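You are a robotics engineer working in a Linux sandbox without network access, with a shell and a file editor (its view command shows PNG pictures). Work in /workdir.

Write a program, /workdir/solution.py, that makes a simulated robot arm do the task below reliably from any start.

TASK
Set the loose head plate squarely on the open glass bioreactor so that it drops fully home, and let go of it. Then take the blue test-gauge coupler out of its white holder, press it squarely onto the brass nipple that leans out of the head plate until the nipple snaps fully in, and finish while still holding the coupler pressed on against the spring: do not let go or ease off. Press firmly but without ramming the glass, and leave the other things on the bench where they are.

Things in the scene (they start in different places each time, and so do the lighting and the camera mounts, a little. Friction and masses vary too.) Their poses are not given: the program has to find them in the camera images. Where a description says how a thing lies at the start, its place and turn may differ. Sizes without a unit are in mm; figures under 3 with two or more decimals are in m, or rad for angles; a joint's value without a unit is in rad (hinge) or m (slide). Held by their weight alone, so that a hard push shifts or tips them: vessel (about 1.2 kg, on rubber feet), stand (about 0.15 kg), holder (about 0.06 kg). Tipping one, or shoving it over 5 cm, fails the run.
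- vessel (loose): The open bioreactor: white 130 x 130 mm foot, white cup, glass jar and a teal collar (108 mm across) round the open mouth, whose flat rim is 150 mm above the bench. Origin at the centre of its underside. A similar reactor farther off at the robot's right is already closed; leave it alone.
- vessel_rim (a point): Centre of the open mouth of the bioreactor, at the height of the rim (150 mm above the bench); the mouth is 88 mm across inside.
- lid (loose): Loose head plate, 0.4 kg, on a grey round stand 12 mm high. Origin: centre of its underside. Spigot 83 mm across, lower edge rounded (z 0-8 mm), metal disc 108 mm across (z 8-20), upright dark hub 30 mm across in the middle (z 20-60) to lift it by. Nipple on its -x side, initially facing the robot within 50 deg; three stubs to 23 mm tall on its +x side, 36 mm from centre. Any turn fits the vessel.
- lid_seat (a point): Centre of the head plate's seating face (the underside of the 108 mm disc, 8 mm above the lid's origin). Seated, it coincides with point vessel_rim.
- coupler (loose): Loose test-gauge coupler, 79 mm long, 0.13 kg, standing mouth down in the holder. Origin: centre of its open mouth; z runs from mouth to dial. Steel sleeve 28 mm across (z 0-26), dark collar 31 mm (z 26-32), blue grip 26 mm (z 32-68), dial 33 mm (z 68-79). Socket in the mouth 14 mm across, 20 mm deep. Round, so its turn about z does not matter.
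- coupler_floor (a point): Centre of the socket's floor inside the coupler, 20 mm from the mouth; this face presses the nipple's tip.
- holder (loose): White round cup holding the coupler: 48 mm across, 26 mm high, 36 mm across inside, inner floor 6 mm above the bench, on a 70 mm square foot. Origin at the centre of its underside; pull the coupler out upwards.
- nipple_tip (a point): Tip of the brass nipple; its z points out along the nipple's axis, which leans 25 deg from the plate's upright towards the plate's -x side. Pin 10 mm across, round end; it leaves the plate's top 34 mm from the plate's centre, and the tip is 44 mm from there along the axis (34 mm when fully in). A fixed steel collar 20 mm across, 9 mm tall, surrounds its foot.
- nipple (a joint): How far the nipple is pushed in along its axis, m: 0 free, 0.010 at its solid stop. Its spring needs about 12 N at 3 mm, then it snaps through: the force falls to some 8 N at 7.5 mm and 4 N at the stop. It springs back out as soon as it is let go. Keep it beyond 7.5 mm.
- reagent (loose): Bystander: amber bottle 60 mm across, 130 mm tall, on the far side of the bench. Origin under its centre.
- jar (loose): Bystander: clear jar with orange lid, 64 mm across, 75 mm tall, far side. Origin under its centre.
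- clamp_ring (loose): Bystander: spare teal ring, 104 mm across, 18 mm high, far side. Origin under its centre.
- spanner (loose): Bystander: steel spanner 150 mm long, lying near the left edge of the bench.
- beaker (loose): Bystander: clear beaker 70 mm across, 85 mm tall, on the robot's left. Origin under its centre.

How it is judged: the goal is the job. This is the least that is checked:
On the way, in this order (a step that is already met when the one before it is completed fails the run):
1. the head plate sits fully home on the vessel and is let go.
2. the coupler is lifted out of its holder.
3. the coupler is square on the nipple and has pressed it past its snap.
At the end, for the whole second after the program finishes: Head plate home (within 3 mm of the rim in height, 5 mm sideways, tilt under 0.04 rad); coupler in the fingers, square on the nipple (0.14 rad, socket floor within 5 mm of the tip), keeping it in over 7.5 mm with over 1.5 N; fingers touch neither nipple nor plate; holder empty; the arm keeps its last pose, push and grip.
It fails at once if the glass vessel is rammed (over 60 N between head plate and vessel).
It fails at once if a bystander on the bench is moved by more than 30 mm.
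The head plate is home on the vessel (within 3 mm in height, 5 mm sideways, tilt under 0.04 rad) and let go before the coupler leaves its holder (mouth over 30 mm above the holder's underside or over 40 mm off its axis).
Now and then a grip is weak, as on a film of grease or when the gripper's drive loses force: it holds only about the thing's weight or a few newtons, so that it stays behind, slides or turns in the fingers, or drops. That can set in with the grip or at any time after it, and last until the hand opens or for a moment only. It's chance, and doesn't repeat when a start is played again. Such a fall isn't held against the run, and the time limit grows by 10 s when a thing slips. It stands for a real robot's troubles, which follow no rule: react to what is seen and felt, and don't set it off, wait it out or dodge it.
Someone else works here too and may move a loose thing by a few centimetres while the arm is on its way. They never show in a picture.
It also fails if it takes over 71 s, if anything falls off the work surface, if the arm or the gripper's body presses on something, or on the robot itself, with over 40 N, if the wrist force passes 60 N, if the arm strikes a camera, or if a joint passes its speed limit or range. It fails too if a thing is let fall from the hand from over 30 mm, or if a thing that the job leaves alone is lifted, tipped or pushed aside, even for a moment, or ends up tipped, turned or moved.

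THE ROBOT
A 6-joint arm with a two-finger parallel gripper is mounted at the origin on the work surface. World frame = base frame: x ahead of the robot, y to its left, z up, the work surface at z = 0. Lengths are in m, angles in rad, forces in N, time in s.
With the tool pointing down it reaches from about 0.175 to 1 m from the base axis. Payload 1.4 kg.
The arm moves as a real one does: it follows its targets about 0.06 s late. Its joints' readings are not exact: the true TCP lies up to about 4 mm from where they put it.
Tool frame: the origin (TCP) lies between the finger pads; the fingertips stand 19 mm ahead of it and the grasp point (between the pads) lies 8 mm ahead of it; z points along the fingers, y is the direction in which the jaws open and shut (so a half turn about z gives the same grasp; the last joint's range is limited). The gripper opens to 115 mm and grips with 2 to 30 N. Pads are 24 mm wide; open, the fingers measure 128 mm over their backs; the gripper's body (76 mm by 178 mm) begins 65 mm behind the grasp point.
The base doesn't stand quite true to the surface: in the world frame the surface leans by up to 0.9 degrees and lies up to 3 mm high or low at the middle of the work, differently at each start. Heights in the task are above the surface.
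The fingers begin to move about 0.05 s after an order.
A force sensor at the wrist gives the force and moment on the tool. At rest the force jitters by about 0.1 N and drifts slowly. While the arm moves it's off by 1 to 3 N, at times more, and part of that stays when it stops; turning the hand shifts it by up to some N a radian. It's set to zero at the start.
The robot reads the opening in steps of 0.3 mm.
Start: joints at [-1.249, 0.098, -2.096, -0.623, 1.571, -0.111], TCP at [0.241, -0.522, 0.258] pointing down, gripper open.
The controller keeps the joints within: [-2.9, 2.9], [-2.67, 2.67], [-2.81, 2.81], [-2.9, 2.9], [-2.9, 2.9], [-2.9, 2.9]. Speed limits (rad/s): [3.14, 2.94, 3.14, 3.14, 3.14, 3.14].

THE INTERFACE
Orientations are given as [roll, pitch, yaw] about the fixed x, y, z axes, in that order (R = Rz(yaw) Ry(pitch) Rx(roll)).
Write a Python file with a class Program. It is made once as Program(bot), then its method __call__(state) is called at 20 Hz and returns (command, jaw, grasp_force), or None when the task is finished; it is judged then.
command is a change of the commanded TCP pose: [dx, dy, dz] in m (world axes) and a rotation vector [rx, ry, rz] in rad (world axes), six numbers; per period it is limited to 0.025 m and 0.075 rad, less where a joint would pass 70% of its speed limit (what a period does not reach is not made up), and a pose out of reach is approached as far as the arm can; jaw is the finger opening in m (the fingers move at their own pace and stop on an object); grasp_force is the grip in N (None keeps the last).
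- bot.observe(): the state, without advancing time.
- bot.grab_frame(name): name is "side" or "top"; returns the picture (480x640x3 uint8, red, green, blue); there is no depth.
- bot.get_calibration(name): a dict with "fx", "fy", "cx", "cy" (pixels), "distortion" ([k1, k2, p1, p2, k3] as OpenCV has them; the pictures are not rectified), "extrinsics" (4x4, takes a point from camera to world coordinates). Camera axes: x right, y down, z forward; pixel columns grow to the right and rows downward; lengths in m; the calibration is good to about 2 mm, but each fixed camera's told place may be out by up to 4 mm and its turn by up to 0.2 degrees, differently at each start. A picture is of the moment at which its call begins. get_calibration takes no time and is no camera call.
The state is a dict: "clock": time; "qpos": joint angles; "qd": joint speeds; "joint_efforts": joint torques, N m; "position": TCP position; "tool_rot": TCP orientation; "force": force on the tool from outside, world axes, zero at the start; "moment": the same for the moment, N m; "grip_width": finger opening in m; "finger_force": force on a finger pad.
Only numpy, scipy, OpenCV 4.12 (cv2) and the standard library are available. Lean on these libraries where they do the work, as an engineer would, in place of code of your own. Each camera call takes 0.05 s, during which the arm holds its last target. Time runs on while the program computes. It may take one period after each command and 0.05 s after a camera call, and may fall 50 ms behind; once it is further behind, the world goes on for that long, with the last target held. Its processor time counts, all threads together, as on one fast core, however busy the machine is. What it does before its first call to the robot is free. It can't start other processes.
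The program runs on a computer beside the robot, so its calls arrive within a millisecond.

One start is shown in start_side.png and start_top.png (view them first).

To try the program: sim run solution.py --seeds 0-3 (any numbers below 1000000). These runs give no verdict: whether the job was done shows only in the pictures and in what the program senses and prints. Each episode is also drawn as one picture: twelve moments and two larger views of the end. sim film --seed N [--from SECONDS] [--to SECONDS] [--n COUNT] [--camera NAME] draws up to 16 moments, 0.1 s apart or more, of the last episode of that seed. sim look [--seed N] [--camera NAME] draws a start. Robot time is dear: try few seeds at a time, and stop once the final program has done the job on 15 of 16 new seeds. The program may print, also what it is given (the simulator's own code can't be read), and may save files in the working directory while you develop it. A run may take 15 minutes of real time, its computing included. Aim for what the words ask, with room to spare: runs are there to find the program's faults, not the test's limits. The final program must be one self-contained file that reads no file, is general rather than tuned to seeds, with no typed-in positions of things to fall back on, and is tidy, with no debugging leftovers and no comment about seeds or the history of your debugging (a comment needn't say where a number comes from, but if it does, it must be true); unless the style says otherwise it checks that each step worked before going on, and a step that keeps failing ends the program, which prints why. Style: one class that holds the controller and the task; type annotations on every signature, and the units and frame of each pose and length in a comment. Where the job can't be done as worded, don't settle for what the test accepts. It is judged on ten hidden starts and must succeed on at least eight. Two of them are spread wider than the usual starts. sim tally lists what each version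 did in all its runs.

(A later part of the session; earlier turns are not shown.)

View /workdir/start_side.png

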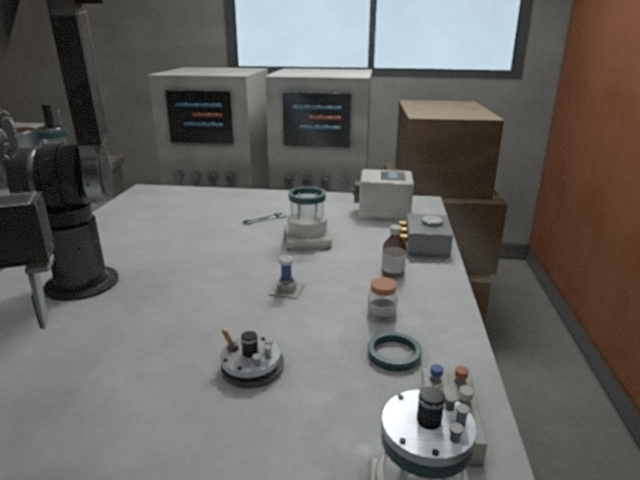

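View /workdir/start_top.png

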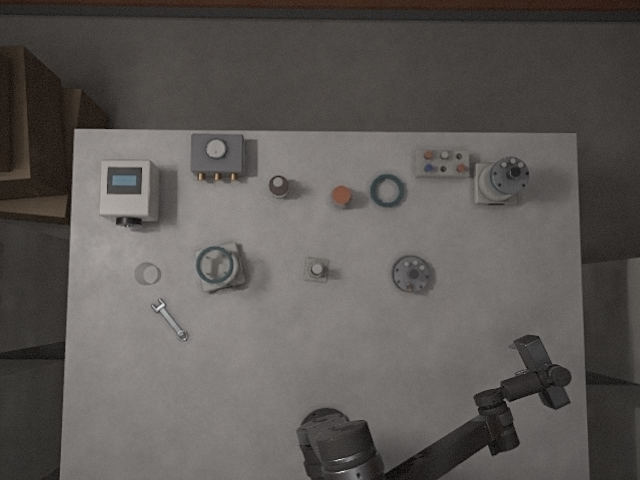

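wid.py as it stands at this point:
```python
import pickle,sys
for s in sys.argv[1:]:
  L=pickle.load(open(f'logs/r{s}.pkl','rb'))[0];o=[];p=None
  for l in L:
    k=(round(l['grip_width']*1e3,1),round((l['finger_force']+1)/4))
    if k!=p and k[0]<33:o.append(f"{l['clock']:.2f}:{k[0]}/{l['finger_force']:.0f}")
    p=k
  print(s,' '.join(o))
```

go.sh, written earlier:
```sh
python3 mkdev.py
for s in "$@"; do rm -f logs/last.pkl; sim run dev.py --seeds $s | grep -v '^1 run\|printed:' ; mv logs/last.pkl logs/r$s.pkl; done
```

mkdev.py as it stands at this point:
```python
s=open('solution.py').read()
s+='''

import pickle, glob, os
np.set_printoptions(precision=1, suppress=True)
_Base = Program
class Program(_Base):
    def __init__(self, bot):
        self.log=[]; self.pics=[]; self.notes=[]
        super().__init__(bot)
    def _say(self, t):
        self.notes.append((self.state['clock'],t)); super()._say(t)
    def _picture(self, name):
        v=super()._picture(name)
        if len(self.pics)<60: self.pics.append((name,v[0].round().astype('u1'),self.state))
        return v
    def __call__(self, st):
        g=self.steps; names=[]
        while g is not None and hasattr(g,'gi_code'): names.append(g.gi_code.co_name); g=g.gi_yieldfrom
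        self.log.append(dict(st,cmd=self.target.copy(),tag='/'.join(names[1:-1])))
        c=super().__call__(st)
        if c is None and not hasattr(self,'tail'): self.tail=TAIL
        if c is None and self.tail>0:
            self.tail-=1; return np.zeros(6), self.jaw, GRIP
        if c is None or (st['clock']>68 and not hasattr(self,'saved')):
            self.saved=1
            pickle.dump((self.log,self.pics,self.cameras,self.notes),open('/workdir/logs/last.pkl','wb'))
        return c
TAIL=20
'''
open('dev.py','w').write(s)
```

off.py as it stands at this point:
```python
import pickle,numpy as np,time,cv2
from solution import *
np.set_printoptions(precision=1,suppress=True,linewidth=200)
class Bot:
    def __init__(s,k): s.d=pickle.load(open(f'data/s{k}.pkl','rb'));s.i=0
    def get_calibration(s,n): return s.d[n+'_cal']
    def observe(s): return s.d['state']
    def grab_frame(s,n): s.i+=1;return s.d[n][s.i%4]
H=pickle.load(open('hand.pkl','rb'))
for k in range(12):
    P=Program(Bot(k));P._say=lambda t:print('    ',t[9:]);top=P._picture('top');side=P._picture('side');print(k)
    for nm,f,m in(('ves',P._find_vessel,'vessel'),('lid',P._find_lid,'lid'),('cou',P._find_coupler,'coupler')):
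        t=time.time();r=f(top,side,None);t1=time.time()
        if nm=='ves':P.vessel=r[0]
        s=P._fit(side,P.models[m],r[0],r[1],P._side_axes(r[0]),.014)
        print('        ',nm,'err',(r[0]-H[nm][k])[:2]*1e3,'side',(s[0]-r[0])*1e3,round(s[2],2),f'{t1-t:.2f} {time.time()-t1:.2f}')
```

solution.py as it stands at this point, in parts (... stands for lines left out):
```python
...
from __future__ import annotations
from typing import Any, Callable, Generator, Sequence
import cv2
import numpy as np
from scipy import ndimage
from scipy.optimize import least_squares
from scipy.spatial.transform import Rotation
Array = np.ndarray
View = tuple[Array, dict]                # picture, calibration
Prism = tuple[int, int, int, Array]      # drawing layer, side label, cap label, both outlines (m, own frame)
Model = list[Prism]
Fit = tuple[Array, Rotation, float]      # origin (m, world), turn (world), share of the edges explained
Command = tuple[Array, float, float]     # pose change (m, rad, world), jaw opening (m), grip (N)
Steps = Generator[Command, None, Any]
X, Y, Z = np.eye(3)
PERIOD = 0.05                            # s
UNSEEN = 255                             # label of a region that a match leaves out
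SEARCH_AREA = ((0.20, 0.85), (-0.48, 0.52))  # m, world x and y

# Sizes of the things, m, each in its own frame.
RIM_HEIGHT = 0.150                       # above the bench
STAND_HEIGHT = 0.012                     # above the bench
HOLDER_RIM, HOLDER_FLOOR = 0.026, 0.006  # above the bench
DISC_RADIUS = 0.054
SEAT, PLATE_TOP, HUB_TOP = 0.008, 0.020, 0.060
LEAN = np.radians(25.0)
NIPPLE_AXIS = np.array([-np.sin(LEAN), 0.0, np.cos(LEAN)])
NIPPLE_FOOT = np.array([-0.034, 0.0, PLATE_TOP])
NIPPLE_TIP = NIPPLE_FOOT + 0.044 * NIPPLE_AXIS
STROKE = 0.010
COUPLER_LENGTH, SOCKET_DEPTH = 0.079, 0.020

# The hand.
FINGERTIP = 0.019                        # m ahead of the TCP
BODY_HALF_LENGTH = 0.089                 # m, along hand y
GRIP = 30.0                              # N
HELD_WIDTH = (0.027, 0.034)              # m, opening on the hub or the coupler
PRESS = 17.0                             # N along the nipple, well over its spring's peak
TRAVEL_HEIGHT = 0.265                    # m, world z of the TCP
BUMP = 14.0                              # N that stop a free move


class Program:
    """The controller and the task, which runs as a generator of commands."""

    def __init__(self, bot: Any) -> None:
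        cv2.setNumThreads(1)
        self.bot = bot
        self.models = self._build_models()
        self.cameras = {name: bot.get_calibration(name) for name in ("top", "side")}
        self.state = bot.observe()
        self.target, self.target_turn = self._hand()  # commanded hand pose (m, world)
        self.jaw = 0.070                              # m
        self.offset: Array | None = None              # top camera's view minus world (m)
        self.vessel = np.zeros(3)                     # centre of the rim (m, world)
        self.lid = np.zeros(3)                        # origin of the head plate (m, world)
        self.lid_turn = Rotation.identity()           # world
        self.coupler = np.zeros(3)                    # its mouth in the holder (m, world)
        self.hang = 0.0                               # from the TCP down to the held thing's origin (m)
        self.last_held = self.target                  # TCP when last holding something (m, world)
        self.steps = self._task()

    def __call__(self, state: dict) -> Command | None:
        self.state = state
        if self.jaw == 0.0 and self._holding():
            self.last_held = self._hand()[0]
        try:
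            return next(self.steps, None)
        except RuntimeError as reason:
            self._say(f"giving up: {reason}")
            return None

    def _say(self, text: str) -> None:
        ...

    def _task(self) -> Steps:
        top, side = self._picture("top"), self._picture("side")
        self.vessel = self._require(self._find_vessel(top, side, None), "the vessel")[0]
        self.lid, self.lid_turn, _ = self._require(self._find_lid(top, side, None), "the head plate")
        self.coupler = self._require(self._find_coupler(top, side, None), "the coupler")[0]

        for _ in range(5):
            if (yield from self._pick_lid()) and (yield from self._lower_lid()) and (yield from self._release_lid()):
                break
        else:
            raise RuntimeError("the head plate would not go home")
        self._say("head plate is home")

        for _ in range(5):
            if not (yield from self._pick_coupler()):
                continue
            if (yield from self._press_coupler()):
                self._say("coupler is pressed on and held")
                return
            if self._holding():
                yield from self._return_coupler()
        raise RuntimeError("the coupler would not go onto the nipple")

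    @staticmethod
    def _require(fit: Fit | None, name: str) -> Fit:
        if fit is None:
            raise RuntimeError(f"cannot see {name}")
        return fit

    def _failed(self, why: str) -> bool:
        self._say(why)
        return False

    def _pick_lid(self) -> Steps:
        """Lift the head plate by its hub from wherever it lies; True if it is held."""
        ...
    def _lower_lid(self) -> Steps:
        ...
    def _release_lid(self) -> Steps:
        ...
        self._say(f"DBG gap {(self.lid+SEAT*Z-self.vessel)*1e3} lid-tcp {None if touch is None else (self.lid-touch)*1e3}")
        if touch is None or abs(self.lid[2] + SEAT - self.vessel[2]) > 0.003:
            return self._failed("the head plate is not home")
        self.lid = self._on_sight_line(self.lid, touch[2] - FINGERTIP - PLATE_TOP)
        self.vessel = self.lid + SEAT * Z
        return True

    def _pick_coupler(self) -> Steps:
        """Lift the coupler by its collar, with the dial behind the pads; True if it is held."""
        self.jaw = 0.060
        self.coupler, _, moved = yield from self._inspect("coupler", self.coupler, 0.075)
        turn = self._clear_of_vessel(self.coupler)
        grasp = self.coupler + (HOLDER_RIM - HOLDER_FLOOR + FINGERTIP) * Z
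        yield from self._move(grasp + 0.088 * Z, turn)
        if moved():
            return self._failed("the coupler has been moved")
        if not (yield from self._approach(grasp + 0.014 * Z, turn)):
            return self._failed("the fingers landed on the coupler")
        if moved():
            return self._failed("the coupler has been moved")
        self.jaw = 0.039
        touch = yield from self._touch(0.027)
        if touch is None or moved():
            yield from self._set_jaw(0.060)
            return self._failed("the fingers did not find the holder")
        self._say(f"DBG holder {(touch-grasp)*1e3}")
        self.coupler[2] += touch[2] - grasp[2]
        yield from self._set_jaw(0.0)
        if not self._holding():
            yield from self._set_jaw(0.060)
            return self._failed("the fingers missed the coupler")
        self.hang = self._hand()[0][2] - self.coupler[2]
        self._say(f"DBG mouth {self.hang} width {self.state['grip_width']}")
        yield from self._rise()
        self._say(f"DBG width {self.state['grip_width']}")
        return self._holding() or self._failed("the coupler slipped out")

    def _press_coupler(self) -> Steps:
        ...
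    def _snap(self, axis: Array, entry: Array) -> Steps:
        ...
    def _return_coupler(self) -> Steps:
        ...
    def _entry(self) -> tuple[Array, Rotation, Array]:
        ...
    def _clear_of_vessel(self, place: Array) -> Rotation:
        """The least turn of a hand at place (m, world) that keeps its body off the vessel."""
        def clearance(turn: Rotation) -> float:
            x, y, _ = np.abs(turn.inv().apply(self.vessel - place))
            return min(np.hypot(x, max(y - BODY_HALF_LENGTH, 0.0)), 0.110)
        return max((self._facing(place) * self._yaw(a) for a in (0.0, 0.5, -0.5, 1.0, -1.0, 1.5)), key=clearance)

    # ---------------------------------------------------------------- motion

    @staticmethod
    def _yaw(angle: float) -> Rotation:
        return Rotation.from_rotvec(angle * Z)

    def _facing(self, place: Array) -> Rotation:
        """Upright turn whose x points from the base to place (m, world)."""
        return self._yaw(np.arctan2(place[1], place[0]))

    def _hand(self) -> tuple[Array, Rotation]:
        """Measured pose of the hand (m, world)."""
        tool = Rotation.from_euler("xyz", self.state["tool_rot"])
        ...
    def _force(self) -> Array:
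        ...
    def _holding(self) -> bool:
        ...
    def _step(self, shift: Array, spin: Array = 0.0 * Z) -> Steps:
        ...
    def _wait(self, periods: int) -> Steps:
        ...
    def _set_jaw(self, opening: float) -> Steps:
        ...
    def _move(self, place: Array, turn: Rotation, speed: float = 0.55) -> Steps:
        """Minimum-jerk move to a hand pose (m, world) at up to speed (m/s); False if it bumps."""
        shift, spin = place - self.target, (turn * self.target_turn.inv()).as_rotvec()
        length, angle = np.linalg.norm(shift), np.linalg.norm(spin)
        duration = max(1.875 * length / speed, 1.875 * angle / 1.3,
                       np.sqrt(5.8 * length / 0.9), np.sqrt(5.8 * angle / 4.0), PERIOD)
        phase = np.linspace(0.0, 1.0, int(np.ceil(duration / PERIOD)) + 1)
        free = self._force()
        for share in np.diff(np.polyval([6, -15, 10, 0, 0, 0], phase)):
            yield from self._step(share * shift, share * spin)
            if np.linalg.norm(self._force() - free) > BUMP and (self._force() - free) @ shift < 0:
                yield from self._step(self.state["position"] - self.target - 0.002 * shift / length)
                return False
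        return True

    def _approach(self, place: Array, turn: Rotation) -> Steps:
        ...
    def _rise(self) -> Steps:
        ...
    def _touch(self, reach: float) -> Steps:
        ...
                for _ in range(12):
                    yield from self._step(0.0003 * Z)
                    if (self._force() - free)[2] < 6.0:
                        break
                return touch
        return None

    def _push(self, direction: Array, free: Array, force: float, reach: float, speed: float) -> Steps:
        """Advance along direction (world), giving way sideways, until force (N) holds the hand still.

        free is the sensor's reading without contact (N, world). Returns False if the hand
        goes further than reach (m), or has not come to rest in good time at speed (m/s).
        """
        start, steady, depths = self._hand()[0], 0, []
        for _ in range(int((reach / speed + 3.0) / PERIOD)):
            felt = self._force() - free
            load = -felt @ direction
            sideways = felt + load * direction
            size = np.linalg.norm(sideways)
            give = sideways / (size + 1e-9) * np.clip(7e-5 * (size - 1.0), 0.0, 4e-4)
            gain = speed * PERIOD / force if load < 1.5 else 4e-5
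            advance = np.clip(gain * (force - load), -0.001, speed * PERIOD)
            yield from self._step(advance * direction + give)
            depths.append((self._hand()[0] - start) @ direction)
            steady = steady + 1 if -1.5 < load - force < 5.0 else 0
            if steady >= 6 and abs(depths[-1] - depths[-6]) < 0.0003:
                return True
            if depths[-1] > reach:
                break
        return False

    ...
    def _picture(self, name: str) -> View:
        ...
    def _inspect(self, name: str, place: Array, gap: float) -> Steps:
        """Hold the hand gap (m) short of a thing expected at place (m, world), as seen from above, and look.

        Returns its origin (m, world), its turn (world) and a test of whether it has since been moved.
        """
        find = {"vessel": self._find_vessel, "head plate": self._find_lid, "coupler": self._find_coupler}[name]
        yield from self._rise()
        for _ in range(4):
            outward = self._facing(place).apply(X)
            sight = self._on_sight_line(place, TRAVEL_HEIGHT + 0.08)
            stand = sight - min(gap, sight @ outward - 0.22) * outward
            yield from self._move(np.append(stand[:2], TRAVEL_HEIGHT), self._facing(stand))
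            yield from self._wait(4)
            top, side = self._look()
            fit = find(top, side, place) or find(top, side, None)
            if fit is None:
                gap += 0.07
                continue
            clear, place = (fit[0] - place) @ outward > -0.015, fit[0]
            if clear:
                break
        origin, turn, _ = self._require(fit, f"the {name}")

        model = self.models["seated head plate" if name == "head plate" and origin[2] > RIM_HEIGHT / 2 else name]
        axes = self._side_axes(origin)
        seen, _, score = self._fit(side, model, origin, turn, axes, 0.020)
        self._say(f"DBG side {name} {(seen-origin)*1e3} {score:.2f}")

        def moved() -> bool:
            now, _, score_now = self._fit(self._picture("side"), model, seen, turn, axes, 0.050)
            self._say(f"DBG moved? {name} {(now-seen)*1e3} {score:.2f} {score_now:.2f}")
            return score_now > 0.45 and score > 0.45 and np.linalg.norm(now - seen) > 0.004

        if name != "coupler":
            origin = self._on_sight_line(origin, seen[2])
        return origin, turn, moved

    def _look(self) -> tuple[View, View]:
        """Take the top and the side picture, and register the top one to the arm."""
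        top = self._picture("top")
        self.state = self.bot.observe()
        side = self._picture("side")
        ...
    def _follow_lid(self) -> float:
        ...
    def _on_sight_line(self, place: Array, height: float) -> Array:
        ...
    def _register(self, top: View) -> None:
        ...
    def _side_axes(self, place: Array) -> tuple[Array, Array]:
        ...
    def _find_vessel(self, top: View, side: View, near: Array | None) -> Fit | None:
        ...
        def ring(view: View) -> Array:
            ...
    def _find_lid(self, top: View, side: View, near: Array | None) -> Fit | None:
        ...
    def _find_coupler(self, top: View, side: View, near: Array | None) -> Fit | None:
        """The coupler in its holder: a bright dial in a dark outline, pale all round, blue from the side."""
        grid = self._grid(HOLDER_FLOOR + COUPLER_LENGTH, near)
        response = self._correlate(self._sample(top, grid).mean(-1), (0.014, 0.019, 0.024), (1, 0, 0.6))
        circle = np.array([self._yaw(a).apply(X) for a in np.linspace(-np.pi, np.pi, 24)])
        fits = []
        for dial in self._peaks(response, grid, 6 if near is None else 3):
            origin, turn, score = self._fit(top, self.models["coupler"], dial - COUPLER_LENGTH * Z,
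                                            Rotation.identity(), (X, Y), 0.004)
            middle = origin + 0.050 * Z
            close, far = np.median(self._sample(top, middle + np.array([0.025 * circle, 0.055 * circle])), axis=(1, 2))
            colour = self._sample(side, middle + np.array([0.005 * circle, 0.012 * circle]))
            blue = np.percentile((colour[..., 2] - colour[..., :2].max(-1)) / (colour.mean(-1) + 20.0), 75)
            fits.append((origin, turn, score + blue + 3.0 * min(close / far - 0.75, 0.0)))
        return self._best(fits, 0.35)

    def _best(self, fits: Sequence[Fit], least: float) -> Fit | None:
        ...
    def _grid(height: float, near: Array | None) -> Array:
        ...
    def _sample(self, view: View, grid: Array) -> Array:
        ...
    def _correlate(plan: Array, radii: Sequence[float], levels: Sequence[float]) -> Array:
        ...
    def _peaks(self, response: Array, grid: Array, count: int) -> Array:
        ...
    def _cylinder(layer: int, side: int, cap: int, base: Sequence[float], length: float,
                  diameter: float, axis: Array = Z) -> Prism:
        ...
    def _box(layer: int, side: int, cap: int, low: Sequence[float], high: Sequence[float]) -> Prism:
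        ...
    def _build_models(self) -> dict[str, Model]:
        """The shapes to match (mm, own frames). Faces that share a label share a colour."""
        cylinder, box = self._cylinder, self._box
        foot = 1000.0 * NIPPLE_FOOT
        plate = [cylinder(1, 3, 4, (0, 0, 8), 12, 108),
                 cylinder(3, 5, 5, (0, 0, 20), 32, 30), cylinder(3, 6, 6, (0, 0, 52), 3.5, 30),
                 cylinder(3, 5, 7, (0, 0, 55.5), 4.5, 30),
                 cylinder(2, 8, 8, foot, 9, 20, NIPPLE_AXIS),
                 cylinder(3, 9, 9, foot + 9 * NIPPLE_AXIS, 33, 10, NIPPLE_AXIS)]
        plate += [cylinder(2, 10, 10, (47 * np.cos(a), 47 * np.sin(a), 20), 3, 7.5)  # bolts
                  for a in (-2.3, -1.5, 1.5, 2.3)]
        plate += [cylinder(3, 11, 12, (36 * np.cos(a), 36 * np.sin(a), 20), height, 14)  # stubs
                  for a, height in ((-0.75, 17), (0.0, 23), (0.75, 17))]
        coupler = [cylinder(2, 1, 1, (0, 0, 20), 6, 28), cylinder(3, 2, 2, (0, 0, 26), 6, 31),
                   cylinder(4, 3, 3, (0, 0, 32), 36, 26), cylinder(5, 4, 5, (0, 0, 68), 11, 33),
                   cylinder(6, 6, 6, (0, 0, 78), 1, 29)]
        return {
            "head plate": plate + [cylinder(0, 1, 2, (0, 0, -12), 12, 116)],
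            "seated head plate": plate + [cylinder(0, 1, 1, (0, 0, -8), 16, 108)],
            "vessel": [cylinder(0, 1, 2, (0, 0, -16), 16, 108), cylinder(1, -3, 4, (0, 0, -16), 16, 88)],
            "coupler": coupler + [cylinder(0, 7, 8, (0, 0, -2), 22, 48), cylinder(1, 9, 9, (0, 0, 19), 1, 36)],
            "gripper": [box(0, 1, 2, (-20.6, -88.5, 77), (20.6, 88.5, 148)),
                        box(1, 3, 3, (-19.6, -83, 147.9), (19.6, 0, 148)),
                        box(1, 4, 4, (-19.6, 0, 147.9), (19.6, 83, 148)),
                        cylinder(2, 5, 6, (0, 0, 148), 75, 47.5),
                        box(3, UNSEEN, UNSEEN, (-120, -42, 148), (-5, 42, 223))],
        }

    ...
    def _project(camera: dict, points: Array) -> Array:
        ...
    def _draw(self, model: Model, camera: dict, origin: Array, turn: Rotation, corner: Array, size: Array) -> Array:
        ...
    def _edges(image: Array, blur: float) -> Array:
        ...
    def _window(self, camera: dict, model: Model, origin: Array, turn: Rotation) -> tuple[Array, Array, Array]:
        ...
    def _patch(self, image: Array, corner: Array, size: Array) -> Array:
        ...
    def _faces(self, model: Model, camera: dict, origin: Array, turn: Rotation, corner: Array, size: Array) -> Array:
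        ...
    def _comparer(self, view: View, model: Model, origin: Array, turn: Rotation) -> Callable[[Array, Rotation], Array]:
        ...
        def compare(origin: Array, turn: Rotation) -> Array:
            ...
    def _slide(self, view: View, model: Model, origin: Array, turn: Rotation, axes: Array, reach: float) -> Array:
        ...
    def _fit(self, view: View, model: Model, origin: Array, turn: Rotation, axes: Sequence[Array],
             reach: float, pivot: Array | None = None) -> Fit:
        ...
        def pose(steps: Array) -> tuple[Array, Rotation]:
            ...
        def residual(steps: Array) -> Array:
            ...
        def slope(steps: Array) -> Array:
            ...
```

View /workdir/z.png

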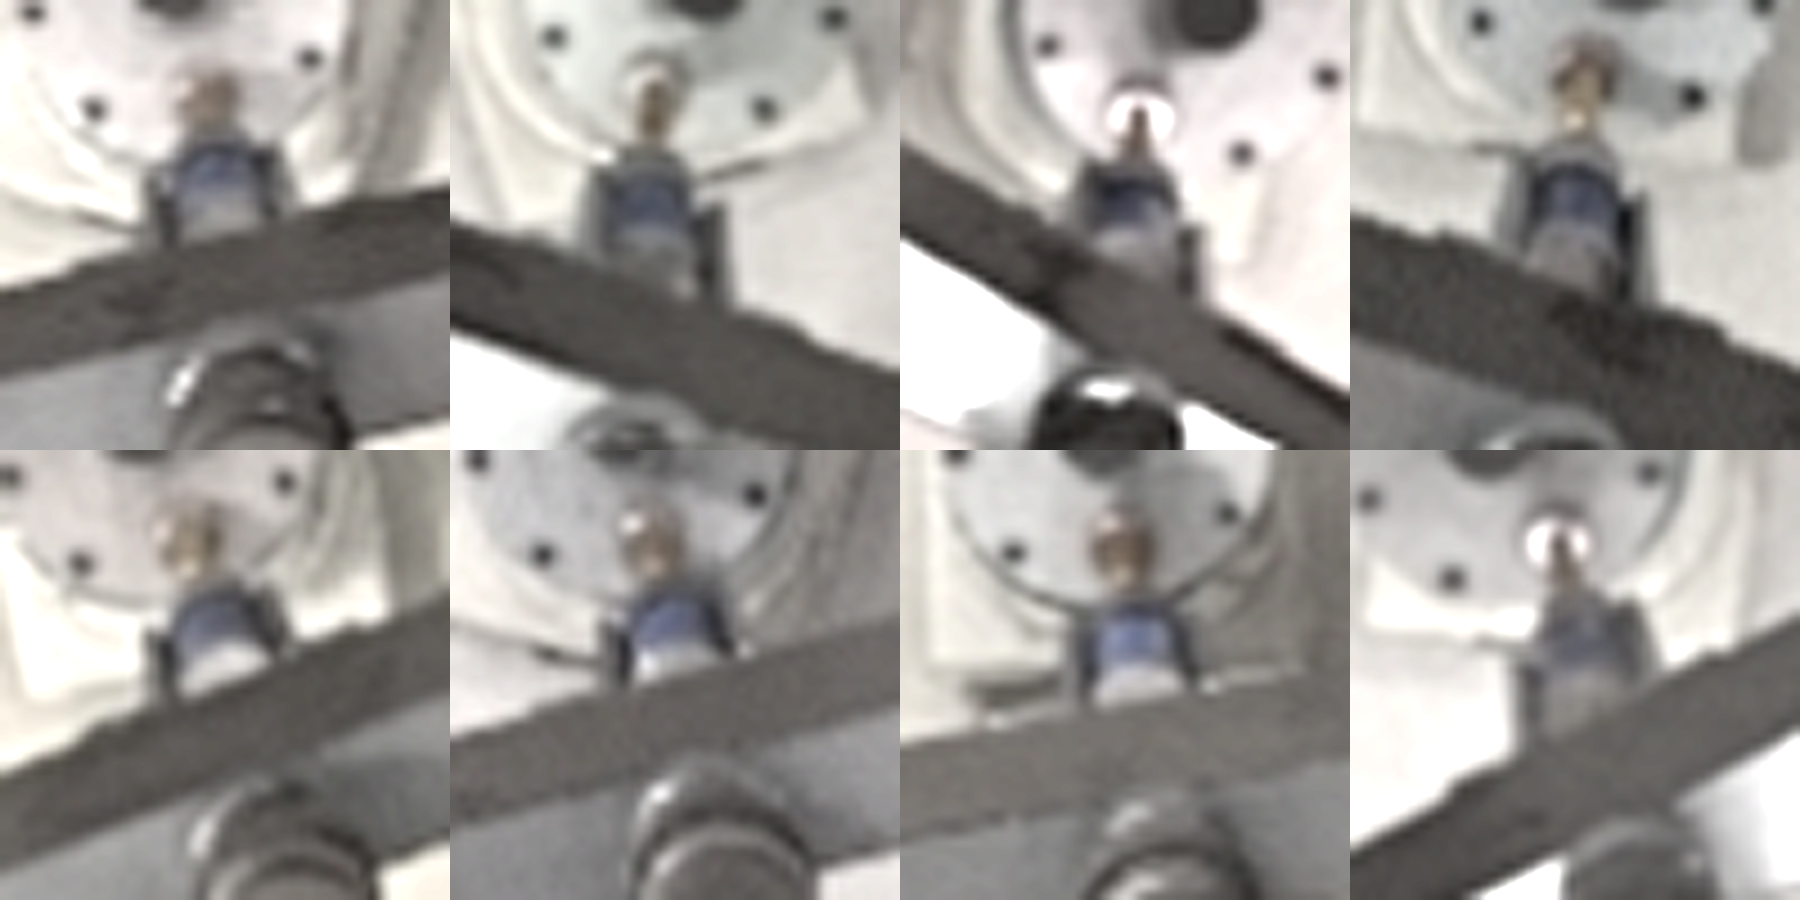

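```bash
cd /workdir; cp logs/r3.pkl logs/r3a.pkl; bash go.sh 3 | grep -v "DBG best\|DBG reg\|drawn\|moved?\|side"; python3 wid.py 3
```

```text
seed 3: ran (39.45 s, 0.85 s of it while the program computed)
  peaks (forces smoothed over 0.04 s; joint_speed as a share of its limit): {'wrist_N': 15.93, 'joint_speed': 0.45}; upsets: ['vessel was moved 25 mm at 8.1 s']
     12.3 s  DBG seat [1.7 0.4 2.5]
     15.6 s  DBG gap [2.8 0.1 0.5] lid-tcp [  2.   -0.1 -46.1]
     15.6 s  head plate is home
     22.0 s  the fingers did not find the holder
     28.6 s  DBG holder [ 0.4  0.  -3.3]
     28.9 s  DBG mouth 0.039172540524949166 width 0.029841999999999997
     30.1 s  DBG width 0.029841999999999997
     31.4 s  DBG relook [1.1 0.3 0. ]
     34.5 s  DBG entered [ -0.4   0.3 -22. ]
     37.1 s  DBG pressed [ -1.3   0.5 -31.9] 0.029841999999999997
     37.1 s  coupler is pressed on and held
3 5.75:29.5/26 5.80:29.5/30 28.86:30.2/31 28.91:29.8/30
```

```bash
cd /workdir; cat > t3.py <<'E'
import pickle,numpy as np,re,cv2
from solution import *
np.set_printoptions(precision=1,suppress=True,linewidth=200)
class Bot:
    def __init__(s,C,st): s.C=C;s.st=st
    def get_calibration(s,n): return s.C[n]
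    def observe(s): return s.st
for s in '0 1 4 5 9 2 3 3a 6'.split():
    L,Q,C,N=pickle.load(open(f'logs/r{s}.pkl','rb'));_,im,st=[p for p in Q if p[0]=='top'][-1];_,im2,st=[p for p in Q if p[0]=='side'][-1]
    P=Program(Bot(C,st));P._say=lambda t:0;top=(im.astype('f4'),C['top']);side=(im2.astype('f4'),C['side']);P._register(top)
    cy,bx=P._cylinder,P._box;p,R=P._hand()
    m=[cy(2,1,1,(0,0,-29),26,28),cy(3,2,2,(0,0,-3),6,31),cy(4,3,3,(0,0,3),36,26),cy(5,4,5,(0,0,39),11,33),cy(6,6,6,(0,0,49),1,29),
       bx(7,UNSEEN,UNSEEN,(-25,-89,78),(25,89,160)),bx(1,UNSEEN,UNSEEN,(-13,14,-10),(13,30,80)),bx(1,UNSEEN,UNSEEN,(-13,-30,-10),(13,-14,80))]
    o=[]
    for th in (-.2,0,.2):
        o0=p+P.offset+R.apply(-.010*Z)
        f=P._fit(top,m,o0,R*Rotation.from_rotvec(th*Y),(R.apply(Z),R.apply(Y)),.004,R.apply(Y))
        o.append(f"{R.inv().apply(f[0]-o0)*1e3} {(R.inv()*f[1]).as_rotvec()[1]:.3f} {f[2]:.2f}")
    print(s,' | '.join(o))
E
OMP_NUM_THREADS=1 python3 t3.py
```

```text
0 [ 0.   0.1 15.6] -0.175 0.33 | [ 0.  -0.2 -5.5] -0.014 0.48 | [ 0.  -0.  16.4] 0.238 0.31
1 [ 0.   3.1 16.4] -0.220 0.25 | [-0.   1.1  2.7] 0.032 0.34 | [-0.   2.   2.4] 0.015 0.29
4 [ 0.  -0.5 14.6] -0.144 0.30 | [ 0.  -1.2  4.1] -0.003 0.40 | [ 0.   4.6 21.4] 0.221 0.40
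5 [-0.  -0.4  1.5] -0.025 0.41 | [ 0.  -0.8  0.3] 0.016 0.61 | [-0.  -1.6 -9.3] 0.171 0.66
9 [-0.  -0.3 -7.7] -0.188 0.46 | [-0.  -0.3 12.2] 0.004 0.61 | [ 0.   1.3 -1.9] 0.247 0.40
2 [-0.   1.7 -7.1] -0.155 0.42 | [-0.   1.5 16.7] 0.056 0.60 | [-0.  -4.3  9.3] 0.230 0.29
3 [ -0.    0.9 -12. ] -0.157 0.40 | [-0.   0.4  7.6] 0.000 0.54 | [-0.   1.6 17.4] 0.179 0.48
3a [ -0.    1.  -14.1] -0.209 0.41 | [-0.   0.8  4.5] -0.013 0.53 | [ 0.   1.6 22. ] 0.104 0.44
6 [ 0.  -1.9 15.4] -0.196 0.16 | [-0.   0.1 -7.5] 0.121 0.34 | [  0.    4.4 -15.6] 0.250 0.40
```

```bash
cd /workdir; cat > t4.py <<'E'
exec(open('t3.py').read().split("for s in")[0])
import sys
T=[]
for s in sys.argv[1:]:
    L,Q,C,N=pickle.load(open(f'logs/r{s}.pkl','rb'));_,im2,st=[p for p in Q if p[0]=='side'][-1]
    P=Program(Bot(C,st));P._say=lambda t:0;side=(im2.astype('f4'),C['side'])
    cy,bx=P._cylinder,P._box;p,R=P._hand()
    sg=np.sign(R.inv().apply(C['side']['extrinsics'][:3,3]-p)[1])
    def fing(layer,lab,sg): return [bx(layer,lab,lab,(-12,sg*15,-9),(12,sg*17,37)),bx(layer+1,lab+1,lab+1,(-12,sg*17,-9),(12,sg*21.5,70))]
    cou=[cy(2,1,1,(0,0,-29),26,28),cy(3,2,2,(0,0,-3),6,31),cy(4,3,3,(0,0,3),36,26),cy(5,4,5,(0,0,39),11,33)]
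    F=[bx(0,6,6,(-12,-sg*17,-9),(12,-sg*21.5,70)),bx(1,7,7,(-12,-sg*15,-9),(12,-sg*17,37)),bx(7,8,8,(-12,sg*15,-9),(12,sg*21.5,70))]
    o0=p+R.apply(-.010*Z);ax=P._side_axes(p);o=[]
    f=P._fit(side,cou+F,o0,R,ax,.010);corner,size,mask=P._window(side[1],cou+F,f[0],R)
    seen=P._patch(side[0],corner,size)[mask];seen/=np.linalg.norm(seen)
    def res(x):
        Rr=Rotation.from_rotvec(x[3]*.03*Y).as_matrix()
        m=[(a,b,c,d@Rr.T+x[2]*.001*Z) for a,b,c,d in cou]+F
        fa=P._faces(m,side[1],f[0]+.001*x[:2]@np.array(ax),R,corner,size)[mask]
        return (seen-fa@np.linalg.solve(fa.T@fa+np.eye(fa.shape[1]),fa.T@seen)).ravel()
    for th in(-6,0,6):
        r=least_squares(res,[0,0,0,th],lambda x:np.array([res(x+u)-res(x-u) for u in np.eye(4)]).T/2,method='lm',max_nfev=15)
        o.append(f"{r.x[:3]} {r.x[3]*.03:.3f} {1-2*r.cost:.2f}")
    print(s,(f[0]-o0)*1e3,round(f[2],2),' | '.join(o))
E
OMP_NUM_THREADS=1 python3 t4.py 1 4 5 0 9 2 3 6
```

```text
1 [ 0.9  0.4 -3.3] 0.58 [-0.   0.3 -0.4] 0.054 0.59 | [-0.   0.2 -0.1] 0.048 0.59 | [-0.1  0.4 -0.6] 0.049 0.59
4 [-2.9 -1.  -1.9] 0.43 [-0.   0.1 -0.5] -0.016 0.44 | [ 0. -0. -0.] -0.000 0.44 | [ 0.1  0.1 -0.5] -0.002 0.44
5 [-2.  -0.8  1. ] 0.54 [-0.3  0.6 -1. ] -0.008 0.54 | [-0.1  0.3 -0.5] -0.008 0.54 | [-0.2  0.6 -1.1] -0.002 0.53
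0 [-0.7 -0.1 -0.7] 0.34 [ 1.7 -1.1  0.2] -0.155 0.17 | [-3.2  3.9 -3.3] 0.063 0.48 | [-1.5  0.5  0.6] 0.059 0.48
9 [-6.9 -1.1  5.2] 0.3 [-0. -0. -0.] -0.180 0.19 | [-0.5 -2.1  3. ] 0.094 0.62 | [-1.4 -0.3  0.9] 0.098 0.62
2 [-7.1 -0.8 12.3] 0.31 [ 2.2 -3.9  5.1] -0.018 0.33 | [ 0. -0.  0.] -0.000 0.30 | [ 0.  -0.4  2.8] 0.224 0.30
3 [ 3.   0.4 -9.6] 0.21 [ 3.3 -7.4 14.1] -0.004 0.34 | [ 0.1 -1.1  4.9] 0.054 0.28 | [-0.5 -0.   0.8] 0.208 0.25
6 [  5.5   1.2 -11.1] 0.42 [ 1.3 -3.1 10.6] -0.243 0.51 | [ 1.3 -2.6  5.6] -0.012 0.49 | [ 1.4 -3.1  9.9] 0.046 0.51
```

```bash
cd /workdir; python3 - <<'E'
s=open('solution.py').read()
def cut(a,b,new):
    global s
    i=s.index(a);j=s.index(b,i);s=s[:i]+new+s[j:]
def rep(a,b):
    global s
    assert a in s,a
    s=s.replace(a,b)
cut("    def _pick_coupler(","    # ---------------------------------------------------------------- motion",'''    def _pick_coupler(self, gap: float) -> Steps:
        """Look from gap (m) short of the holder and lift the coupler from wherever it is; True if it is held."""
        self.jaw = 0.060
        origin, turn, moved = yield from self._inspect("coupler", self.coupler, gap)
        grip = self._grip_standing if self._upright(turn) else self._grip_lying
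        if not (yield from grip(origin, turn, moved)):
            yield from self._set_jaw(0.060)
            return False
        self.firm_width, self.slipped = self.state["grip_width"], False
        self._say(f"DBG grasp {self.grasp*1e3} width {self.state['grip_width']}")
        yield from self._rise()
        if not self._upright(turn):
            yield from self._move(self.target, self._facing(self.target))
        return self._holding() or self._failed("the coupler slipped out")

    def _grip_standing(self, origin: Array, _: Rotation, moved: Callable[[], bool]) -> Steps:
        """Grip the coupler at origin (m, world) by its collar, fingertips on the holder, dial behind the pads."""
        self.coupler = origin
        turn = max((self._facing(origin) * self._yaw(a) for a in (0.0, 0.5, -0.5, 1.0, -1.0, 1.5)),
                   key=lambda turn: min(self._clearance(origin, turn), 0.050))
        self.grasp, self.grasp_turn, self.holder_turn = COLLAR_GRASP, Rotation.identity(), turn
        place = origin + COLLAR_GRASP
        yield from self._move(place + 0.088 * Z, turn)
        if moved():
            return self._failed("the coupler has been moved")
        if not (yield from self._approach(place + 0.014 * Z, turn)):
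            return self._failed("the fingers landed on the coupler")
        if moved():
            return self._failed("the coupler has been moved")
        self.jaw = 0.039
        touch = yield from self._touch(0.027)
        if touch is None or moved():
            return self._failed("the fingers did not find the holder")
        self._say(f"DBG holder {(touch-place)*1e3}")
        self.coupler = origin + (touch - place) * Z
        yield from self._set_jaw(0.0)
        return self._holding() or self._failed("the fingers missed the coupler")

    def _grip_lying(self, origin: Array, turn: Rotation, moved: Callable[[], bool]) -> Steps:
        """Grip the fallen coupler, at a pose (m, world), across its blue grip, fingertips on the bench."""
        self._say("the coupler lies on the bench")
        self.grasp = np.array([FINGERTIP - LYING_HEIGHT, 0.0, BLUE_MIDDLE])
        self.grasp_turn = Rotation.from_rotvec(np.pi / 2 * Y)
        place = origin + turn.apply(self.grasp)
        facing = self._facing(place)
        twist = (facing.inv() * turn * self.grasp_turn).as_rotvec()[2]
        turn = facing * self._yaw(np.clip(twist, *TWIST_RANGE))
        if self._clearance(place, turn) < 0.010:
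            raise RuntimeError("the coupler lies too close to the vessel")
        yield from self._move(np.append(place[:2], TRAVEL_HEIGHT), facing * self._yaw(twist / 2))
        yield from self._move(place + 0.050 * Z, turn)
        if moved():
            return self._failed("the coupler has moved")
        if not (yield from self._approach(place + 0.014 * Z, turn)) or (yield from self._touch(0.027)) is None:
            return self._failed("the fingers did not reach the bench")
        yield from self._set_jaw(0.0)
        return self._holding() or self._failed("the fingers missed the coupler")

    def _press_coupler(self) -> Steps:
        """Press the held coupler on until the nipple is at its stop; True if it stays there."""
        missed = False
        for _ in range(5):
            if self._wants_regrip():
                return self._failed("the coupler has slipped in the fingers")
            axis, turn, entry = self._entry(COLLAR_GRASP, Rotation.identity())
            yield from self._move(entry + 0.030 * axis, turn)
            yield from self._wait(4)
            if not self._holding():
                return self._failed("the coupler fell")
            if self._follow_lid() > 0.008:
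                self._say("the vessel has been moved")
                missed = False
                continue
            if missed and self._upright(self.grasp_turn):
                return self._failed("the coupler does not sit in the fingers as it did")
            axis, turn, entry = self._entry(self.grasp, self.grasp_turn)
            yield from self._move(entry + 0.030 * axis, turn)
            if (yield from self._approach(entry + 0.009 * axis, turn)) and (yield from self._snap(axis, entry)):
                return True
            missed = True
            yield from self._move(entry + 0.030 * axis, turn, 0.25)
        return False

    def _snap(self, axis: Array, entry: Array) -> Steps:
        """Slide the socket over the nipple and push through its stroke; axis and entry (m) as from _entry."""
        free = self._force()
        landed = yield from self._push(-axis, free, 5.0, SOCKET_DEPTH + 0.017, 0.018, self._wants_regrip)
        travel = entry - self._hand()[0]
        depth = travel @ axis
        self._say(f"DBG entered {self.lid_turn.inv().apply(travel - depth*axis)*1e3} {depth*1e3:.1f}")
        if not landed or depth < 0.5 * SOCKET_DEPTH:
            return self._failed("the socket's floor did not land on the nipple")
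        if abs(depth - SOCKET_DEPTH - 0.002) > 0.004 or np.linalg.norm(travel - depth * axis) > 0.0035:
            self.slipped = True
        stopped = yield from self._push(-axis, free, PRESS, STROKE + 0.006, 0.012, self._wants_regrip)
        stroke = (entry - self._hand()[0]) @ axis - depth
        self._say(f"DBG stroke {stroke*1e3:.1f} {self.state['grip_width']}")
        if not stopped or stroke < 0.7 * STROKE or not self._holding():
            return self._failed("the nipple did not snap to its stop")
        return True

    def _wants_regrip(self) -> bool:
        """Whether the coupler may have turned in the fingers, and can still be gripped afresh."""
        return self.slipped and self._upright(self.grasp_turn) and self.state["clock"] < LAST_REGRIP

    def _return_coupler(self) -> Steps:
        """Stand the coupler back in its holder, feeling for the opening in case it hangs askew."""
        place, turn = self.coupler + COLLAR_GRASP, self.holder_turn
        yield from self._rise()
        yield from self._move(np.append(place[:2], TRAVEL_HEIGHT), turn)
        for aside in (0.0, 0.006, -0.006, 0.012, -0.012, 0.0):
            yield from self._move(place + 0.036 * Z + turn.apply(aside * X), turn, 0.35)
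            yield from self._wait(2)
            yield from self._push(-Z, self._force(), 5.0, 0.042, 0.030)
            self._say(f"DBG return {(self._hand()[0] - place)*1e3}")
            if (self._hand()[0] - place)[2] < 0.012 or not self._holding():
                break
            yield from self._move(self.target + 0.008 * Z, turn)
        yield from self._set_jaw(0.060)

    def _entry(self, grasp: Array, grasp_turn: Rotation) -> tuple[Array, Rotation, Array]:
        """Nipple axis, hand turn and TCP (m), world frame, with the coupler's mouth at the nipple's tip.

        grasp (m) and grasp_turn are the hand's pose in the coupler's frame.
        """
        square = self.lid_turn * Rotation.from_rotvec(-LEAN * Y)
        return square.apply(Z), square * grasp_turn, self.lid + self.lid_turn.apply(NIPPLE_TIP) + square.apply(grasp)

    def _clearance(self, place: Array, turn: Rotation) -> float:
        """Gap (m) between the vessel and the body of an upright hand at a pose (m, world)."""
        centre = turn.inv().apply(self.vessel - place)[:2]
        return float(np.linalg.norm(centre - np.clip(centre, *BODY_OUTLINE))) - VESSEL_RADIUS

    @staticmethod
    def _upright(turn: Rotation) -> bool:
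        return bool(turn.apply(Z)[2] > 0.7)

''')
cut("        for _ in range(5):\n            if not (yield from self._pick_coupler","    @staticmethod\n    def _require",'''        gap = 0.075
        for _ in range(5):
            if (yield from self._pick_coupler(gap)) and (yield from self._press_coupler()):
                self._say("coupler is pressed on and held")
                return
            fell = self.jaw == 0.0 and not self._holding()
            gap = 0.300 if fell else 0.075
            if self._holding():
                if not self._upright(self.grasp_turn):
                    break
                yield from self._return_coupler()
        raise RuntimeError("the coupler would not go onto the nipple")

''')
rep("DISC_RADIUS = 0.054\n","VESSEL_RADIUS = 0.060\n")
rep("COUPLER_LENGTH, SOCKET_DEPTH = 0.079, 0.020\n","COUPLER_LENGTH, SOCKET_DEPTH, BLUE_MIDDLE = 0.079, 0.020, 0.050\nLYING_HEIGHT = 0.016                     # of a fallen coupler's axis above the bench\n")
cut("BODY_HALF_LENGTH = ","GRIP = ",'''BODY_OUTLINE = ((-0.055, -0.089), (0.021, 0.089))  # m, least and greatest hand x and y
COLLAR_GRASP = (HOLDER_RIM - HOLDER_FLOOR + FINGERTIP) * Z  # m, the TCP in the coupler's frame
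TWIST_RANGE = (-2.8, 2.5)                # rad, hand yaw from facing outwards that the last joint allows
''')
rep("HELD_WIDTH = (0.027, 0.034)","HELD_WIDTH = (0.023, 0.034)")
rep("BUMP = 14.0 ","LAST_REGRIP = 52.0                       # s, after which a fresh grip might not finish in time\nBUMP = 14.0 ")
cut("        self.hang = 0.0","        self.steps =",'''        self.holder_turn = Rotation.identity()        # of the hand at the holder (world)
        self.hang = 0.0                               # from the TCP down to the held plate's origin (m)
        self.grasp = COLLAR_GRASP                     # TCP in the held coupler's frame (m)
        self.grasp_turn = Rotation.identity()         # hand in the held coupler's frame
        self.firm_width = 0.0                         # opening when the coupler was gripped (m)
        self.slipped = False                          # since the coupler was gripped
        self.last_held = self.target                  # TCP when last holding something (m, world)
''')
rep('''            self.last_held = self._hand()[0]
''','''            self.last_held = self._hand()[0]
        if state["finger_force"] < 0.75 * GRIP or abs(state["grip_width"] - self.firm_width) > 0.0006:
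            self.slipped = True
''')
rep("np.sqrt(5.8 * length / 0.9)","np.sqrt(5.8 * length / min(0.9, 2.5 * speed))")
rep("    def _push(self, direction: Array, free: Array, force: float, reach: float, speed: float) -> Steps:","""    def _push(self, direction: Array, free: Array, force: float, reach: float, speed: float,
              abort: Callable[[], bool] = bool) -> Steps:""")
rep("goes further than reach (m), or has not come to rest in good time at speed (m/s).","goes further than reach (m), has not come to rest in good time at speed (m/s), or on abort().")
rep('''            if steady >= 6 and abs(depths[-1] - depths[-6]) < 0.0003:
                return True
            if depths[-1] > reach:
                break
''','''            if depths[-1] > reach or abort():
                break
            if steady >= 6 and abs(depths[-1] - depths[-6]) < 0.0003:
                return True
''')
rep('''        origin, turn, _ = self._require(fit, f"the {name}")

''','''        origin, turn, _ = self._require(fit, f"the {name}")
        if name == "coupler":
            return origin, turn, self._watch_blue(side, origin + turn.apply(BLUE_MIDDLE * Z))

''')
rep('''        if name != "coupler":
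            origin = self._on_sight_line(origin, seen[2])
        return origin, turn, moved
''','''        return self._on_sight_line(origin, seen[2]), turn, moved

    def _watch_blue(self, side: View, middle: Array) -> Callable[[], bool]:
        """A test of whether the blue grip, now at middle (m, world), shows elsewhere; fingers may hide it."""
        across, up = self._side_axes(middle)
        u, v = np.mgrid[-0.07:0.07:0.002, -0.05:0.05:0.002]
        grid = middle + u[..., None] * across + v[..., None] * up
        blue = self._blueness(self._sample(side, grid))
        level = max(0.5 * blue.max(), 0.05)
        before = grid[blue > level]

        def moved() -> bool:
            now = grid[self._blueness(self._sample(self._picture("side"), grid)) > level]
            self._say(f"DBG blue {level:.2f} {len(before)} {len(now)} {(now.mean(0) - before.mean(0))*1e3 if len(now) and len(before) else None}")
            return min(len(before), len(now)) > 50 and np.linalg.norm(now.mean(0) - before.mean(0)) > 0.014
        return moved
''')
rep('''        """The coupler in its holder: a bright dial in a dark outline, pale all round, blue from the side."""
''','''        """The coupler, lying anywhere or standing near the given place (m, world)."""
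        return self._find_lying(top) or self._find_standing(top, side, near)

    def _find_lying(self, top: View) -> Fit | None:
        """A fallen coupler, found by its blue grip, which shows from above only then."""
        grid = self._grid(LYING_HEIGHT, None)
        blue = cv2.GaussianBlur(self._blueness(self._sample(top, grid)), (0, 0), 4.0)
        self._say(f"DBG lying blue {blue.max():.3f}")
        if blue.max() < 0.04:
            return None
        model = [(*labels, outlines - BLUE_MIDDLE * Z) for *labels, outlines in self.models["bare coupler"]]
        turns = [self._yaw(a) * Rotation.from_rotvec(-np.pi / 2 * Y) for a in np.linspace(-np.pi, np.pi, 24, False)]
        fits = []
        for middle in self._peaks(blue, grid, 2):
            turn = min(turns, key=lambda turn: np.linalg.norm(self._comparer(top, model, middle, turn)(middle, turn)))
            middle, turn, score = self._fit(top, model, middle, turn, (X, Y), 0.004, Z)
            fits.append((middle - turn.apply(BLUE_MIDDLE * Z), turn, score))
        return self._best(fits, 0.55)

    def _find_standing(self, top: View, side: View, near: Array | None) -> Fit | None:
        """The coupler in its holder: a bright dial in a dark outline, pale all round, blue from the side."""
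''')
rep("np.percentile((colour[..., 2] - colour[..., :2].max(-1)) / (colour.mean(-1) + 20.0), 75)","np.percentile(self._blueness(colour), 75)")
rep('''    @staticmethod
    def _correlate(''','''    @staticmethod
    def _blueness(colours: Array) -> Array:
        return (colours[..., 2] - colours[..., :2].max(-1)) / (colours.mean(-1) + 20.0)

    @staticmethod
    def _correlate(''')
rep('''            "coupler": coupler +''','''            "bare coupler": coupler,
            "coupler": coupler +''')
rep("self.coupler = self._require(self._find_coupler(top, side, None)","self.coupler = self._require(self._find_standing(top, side, None)")
open('solution.py','w').write(s)
s=open('mkdev.py').read()
s=s.replace("        if c is None and not hasattr","""        if c is not None and FAULT: c=self.fault(c,st,self.log[-1]['tag'])
        if c is None and not hasattr""").replace("TAIL=20","""    def fault(self,c,st,tag):
        key,delay,kind,length=FAULT
        if not hasattr(self,'t0') and key in tag: self.t0=st['clock']+delay
        if hasattr(self,'t0') and st['clock']>=self.t0 and not hasattr(self,'over'):
            if c[1]>0 or st['clock']>self.t0+length: self.over=1; return c
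            return (c[0],0.04,30) if kind=='open' else (c[0],0.0,2.0)
        return c
TAIL=20
FAULT='''+__import__('os').environ.get('FAULT','None')+'''""")
open('mkdev.py','w').write(s)
E
python3 - <<'E'
exec(open('/workdir/off.py').read().split('for k in range(12)')[0])
for k in range(12):
    P=Program(Bot(k));P._say=lambda t:print(t,end=' ');print(P._find_lying(P._picture('top')) is not None)
E
FAULT="('_press_coupler',0.5,'open',0.4)" bash go.sh 7
```

```text
DBG lying blue 0.116 DBG best [801.  345.3  16. ] [0.33, 0.43] False
DBG lying blue 0.098 DBG best [878.6 357.8  16. ] [0.29, 0.46] False
DBG lying blue 0.153 DBG best [ 799.7 -314.6   16. ] [0.33, 0.16] False
DBG lying blue 0.087 DBG best [797.9 294.8  16. ] [0.31, 0.6] True
DBG lying blue 0.089 DBG best [815.4 285.5  16. ] [0.34, 0.51] False
DBG lying blue 0.121 DBG best [882.3 348.7  16. ] [0.29, 0.51] False
DBG lying blue 0.078 DBG best [803.7 281.8  16. ] [0.27, 0.53] False
DBG lying blue 0.136 DBG best [883.9 349.9  16. ] [0.34, 0.55] True
DBG lying blue 0.078 DBG best [ 825.6 -371.    16. ] [0.28, 0.27] False
DBG lying blue 0.113 DBG best [791.5 375.4  16. ] [0.27, 0.5] False
DBG lying blue 0.115 DBG best [793.3 344.3  16. ] [0.3, 0.43] False
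DBG lying blue 0.110 DBG best [810.8 425.7  16. ] [0.42, 0.6] True
seed 7: stopped at 71.00 s: out of time (71.0 s, 4.3 s of it while the program computed)
  peaks (forces smoothed over 0.04 s; joint_speed as a share of its limit): {'wrist_N': 57.93, 'joint_speed': 0.62}
      0.0 s  DBG best [590.4 277.2 150. ] [0.72]
      0.0 s  DBG best [ 585.6 -147.    12. ] [0.78]
      0.0 s  DBG best [418.1 -50.    6. ] [0.06, 1.07, 0.24, -0.02, 0.25, -0.38]
      2.9 s  DBG register [-0.6 -2.8  0. ] 0.86
      2.9 s  DBG best [ 585.5 -147.    12. ] [0.76]
      2.9 s  DBG side head plate [-3.8 -0.4 -1.3] 0.71
      4.4 s  DBG moved? head plate [0. 0. 0.] 0.71 0.66
      5.7 s  DBG moved? head plate [-0. -0.  0.] 0.71 0.58
      9.3 s  DBG register [-0.4 -3.2  0. ] 0.82
      9.3 s  DBG best [590.4 277.2 150. ] [0.72]
      9.3 s  DBG side vessel [-2.3 -0.2  2.6] 0.67
     10.5 s  DBG moved? vessel [-1.3 -0.1 -0. ] 0.67 0.67
     13.0 s  DBG seat [1.4 0.5 1.7]
     16.3 s  DBG register [-0.4 -3.2  0. ] 0.83
     16.3 s  DBG best [590.4 279.9 144.6] [0.6]
     16.3 s  DBG side head plate [-4.  -0.3  1.9] 0.46
     16.3 s  DBG gap [0.1 2.8 1.9] lid-tcp [ -0.4   2.6 -41.2]
     16.3 s  head plate is home
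     18.1 s  DBG register [-0.8 -3.1  0. ] 0.87
     18.1 s  DBG lying blue 0.136
     18.1 s  DBG best [383.6  10.7  16. ] [0.35, 0.57]
     19.2 s  DBG register [-0.8 -3.   0. ] 0.85
     19.2 s  DBG lying blue 0.137
     19.2 s  DBG best [285.  112.7  16. ] [0.33, 0.45]
     19.2 s  DBG best [418.1 -50.8   6. ] [1.06, 0.26, 0.16]
     20.5 s  DBG blue 0.20 157 158 [-0.  -0.   0.3]
     22.1 s  DBG blue 0.20 157 74 [4.9 1.3 1. ]
     23.4 s  DBG blue 0.20 157 56 [8.2 2.3 3.5]
     23.4 s  DBG holder [ 0.  -0.   0.5]
     23.7 s  DBG grasp [ 0.  0. 39.] width 0.030188999999999997
     26.6 s  the coupler fell
     28.5 s  DBG register [-0.8 -3.1  0. ] 0.82
     28.5 s  DBG lying blue 0.240
     28.5 s  DBG best [566.4 216.6  16. ] [0.51, 0.35]
     28.5 s  DBG best [409.9 -54.5   6. ] [0.16, 0.11, 0.16]
     28.5 s  DBG lying blue 0.240
     28.5 s  DBG best [566.4 216.6  16. ] [0.51, 0.35]
     28.5 s  DBG best [ 719.4 -465.6    6. ] [0.05, 0.31, 0.24, 0.18, 0.17, 0.41]
     31.4 s  DBG blue 0.05 0 0 None
     33.2 s  DBG blue 0.05 0 0 None
     34.6 s  DBG blue 0.05 0 0 None
     34.6 s  DBG holder [ 0.1 -0.3  1.3]
     35.1 s  the fingers missed the coupler
     38.3 s  DBG register [-0.5 -3.   0. ] 0.77
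     38.3 s  DBG lying blue 0.243
     38.3 s  DBG best [566.  217.6  16. ] [0.49, 0.35]
     38.3 s  DBG best [ 723.4 -468.7    6. ] [0.18, 0.07, 0.25]
     38.3 s  DBG lying blue 0.243
     38.3 s  DBG best [566.  217.6  16. ] [0.49, 0.35]
     38.3 s  DBG best [574.5 260.4   6. ] [0.04, -0.25, 0.34, 0.26, 0.08, 0.17]
     39.8 s  DBG register [-0.4 -2.7  0. ] 0.79
     39.8 s  DBG lying blue 0.241
     39.8 s  DBG best [567.4 215.2  16. ] [0.5, 0.32]
     39.8 s  DBG best [ 720.3 -465.6    6. ] [0.19, 0.36, 0.28]
     41.6 s  DBG blue 0.05 0 0 None
     43.1 s  DBG blue 0.05 0 0 None
     44.5 s  DBG blue 0.05 0 0 None
     44.5 s  DBG holder [ 0.3 -0.2  1.5]
     45.1 s  the fingers missed the coupler
     48.3 s  DBG register [-0.5 -3.   0. ] 0.76
     48.3 s  DBG lying blue 0.242
     48.3 s  DBG best [567.5 215.3  16. ] [0.49, 0.34]
     48.3 s  DBG best [ 723.5 -469.2    6. ] [0.21, 0.07, 0.25]
     48.3 s  DBG lying blue 0.242
     48.3 s  DBG best [567.5 215.3  16. ] [0.49, 0.34]
     48.3 s  DBG best [574.4 260.6   6. ] [0.04, -0.29, 0.36, 0.24, 0.06, 0.16]
     51.2 s  DBG register [-0.5 -3.1  0. ] 0.73
     51.2 s  DBG lying blue 0.139
     51.2 s  DBG best [ 870.8 -349.3   16. ] [0.35, 0.1]
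     51.2 s  DBG best [575.4 259.8   6. ] [0.35, 0.22, 0.28]
     52.4 s  DBG blue 0.11 23 18 [ 1.4  0.1 -0.2]
     53.3 s  the fingers landed on the coupler
     55.6 s  DBG register [-0.5 -3.1  0. ] 0.76
     55.6 s  DBG lying blue 0.139
     55.6 s  DBG best [ 868.  -353.5   16. ] [0.34, 0.17]
     55.6 s  DBG best [587.7 266.8   6. ] [0.31, 0.14, 0.16]
     55.6 s  DBG lying blue 0.139
     55.6 s  DBG best [ 868.  -353.5   16. ] [0.34, 0.17]
     55.6 s  DBG best [ 719.5 -465.9    6. ] [0.04, 0.17, 0.31, 0.35, 0.4, 0.04]
     58.3 s  DBG register [-0.4 -2.9  0. ] 0.77
     58.3 s  DBG lying blue 0.238
     58.3 s  DBG best [566. 216.  16.] [0.56, 0.34]
     60.7 s  DBG register [-0.4 -2.9  0. ] 0.77
     60.7 s  DBG lying blue 0.170
     60.7 s  DBG best [484.7 152.8  16. ] [0.4, 0.36]
     60.7 s  DBG best [589.4 265.2   6. ] [0.32, 0.21, 0.13]
     60.7 s  DBG lying blue 0.170
     60.7 s  DBG best [484.7 152.8  16. ] [0.4, 0.36]
     60.7 s  DBG best [589.5 266.4   6. ] [0.03, 0.04, 0.32, -0.11, 0.23, 0.19]
     62.3 s  DBG register [-0.2 -3.1  0. ] 0.91
     62.3 s  DBG lying blue 0.237
     62.3 s  DBG best [566.4 216.5  16. ] [0.58, 0.36]
     62.3 s  the coupler lies on the bench
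     64.6 s  DBG blue 0.18 198 168 [-1.2 -0.2 -1.5]
     67.3 s  DBG grasp [ 3.  0. 50.] width 0.025331
     70.5 s  DBG register [-0.8 -3.9  0. ] 0.64
     70.5 s  DBG best [603.7 284.2 148.7] [0.43, 0.15, 0.14, 0.11, 0.21]
     70.5 s  DBG relook [14.1  5.5  0. ]
     70.5 s  the vessel has been moved
seed 7 drawn, picture: /workdir/pics/film_28_7.png
```

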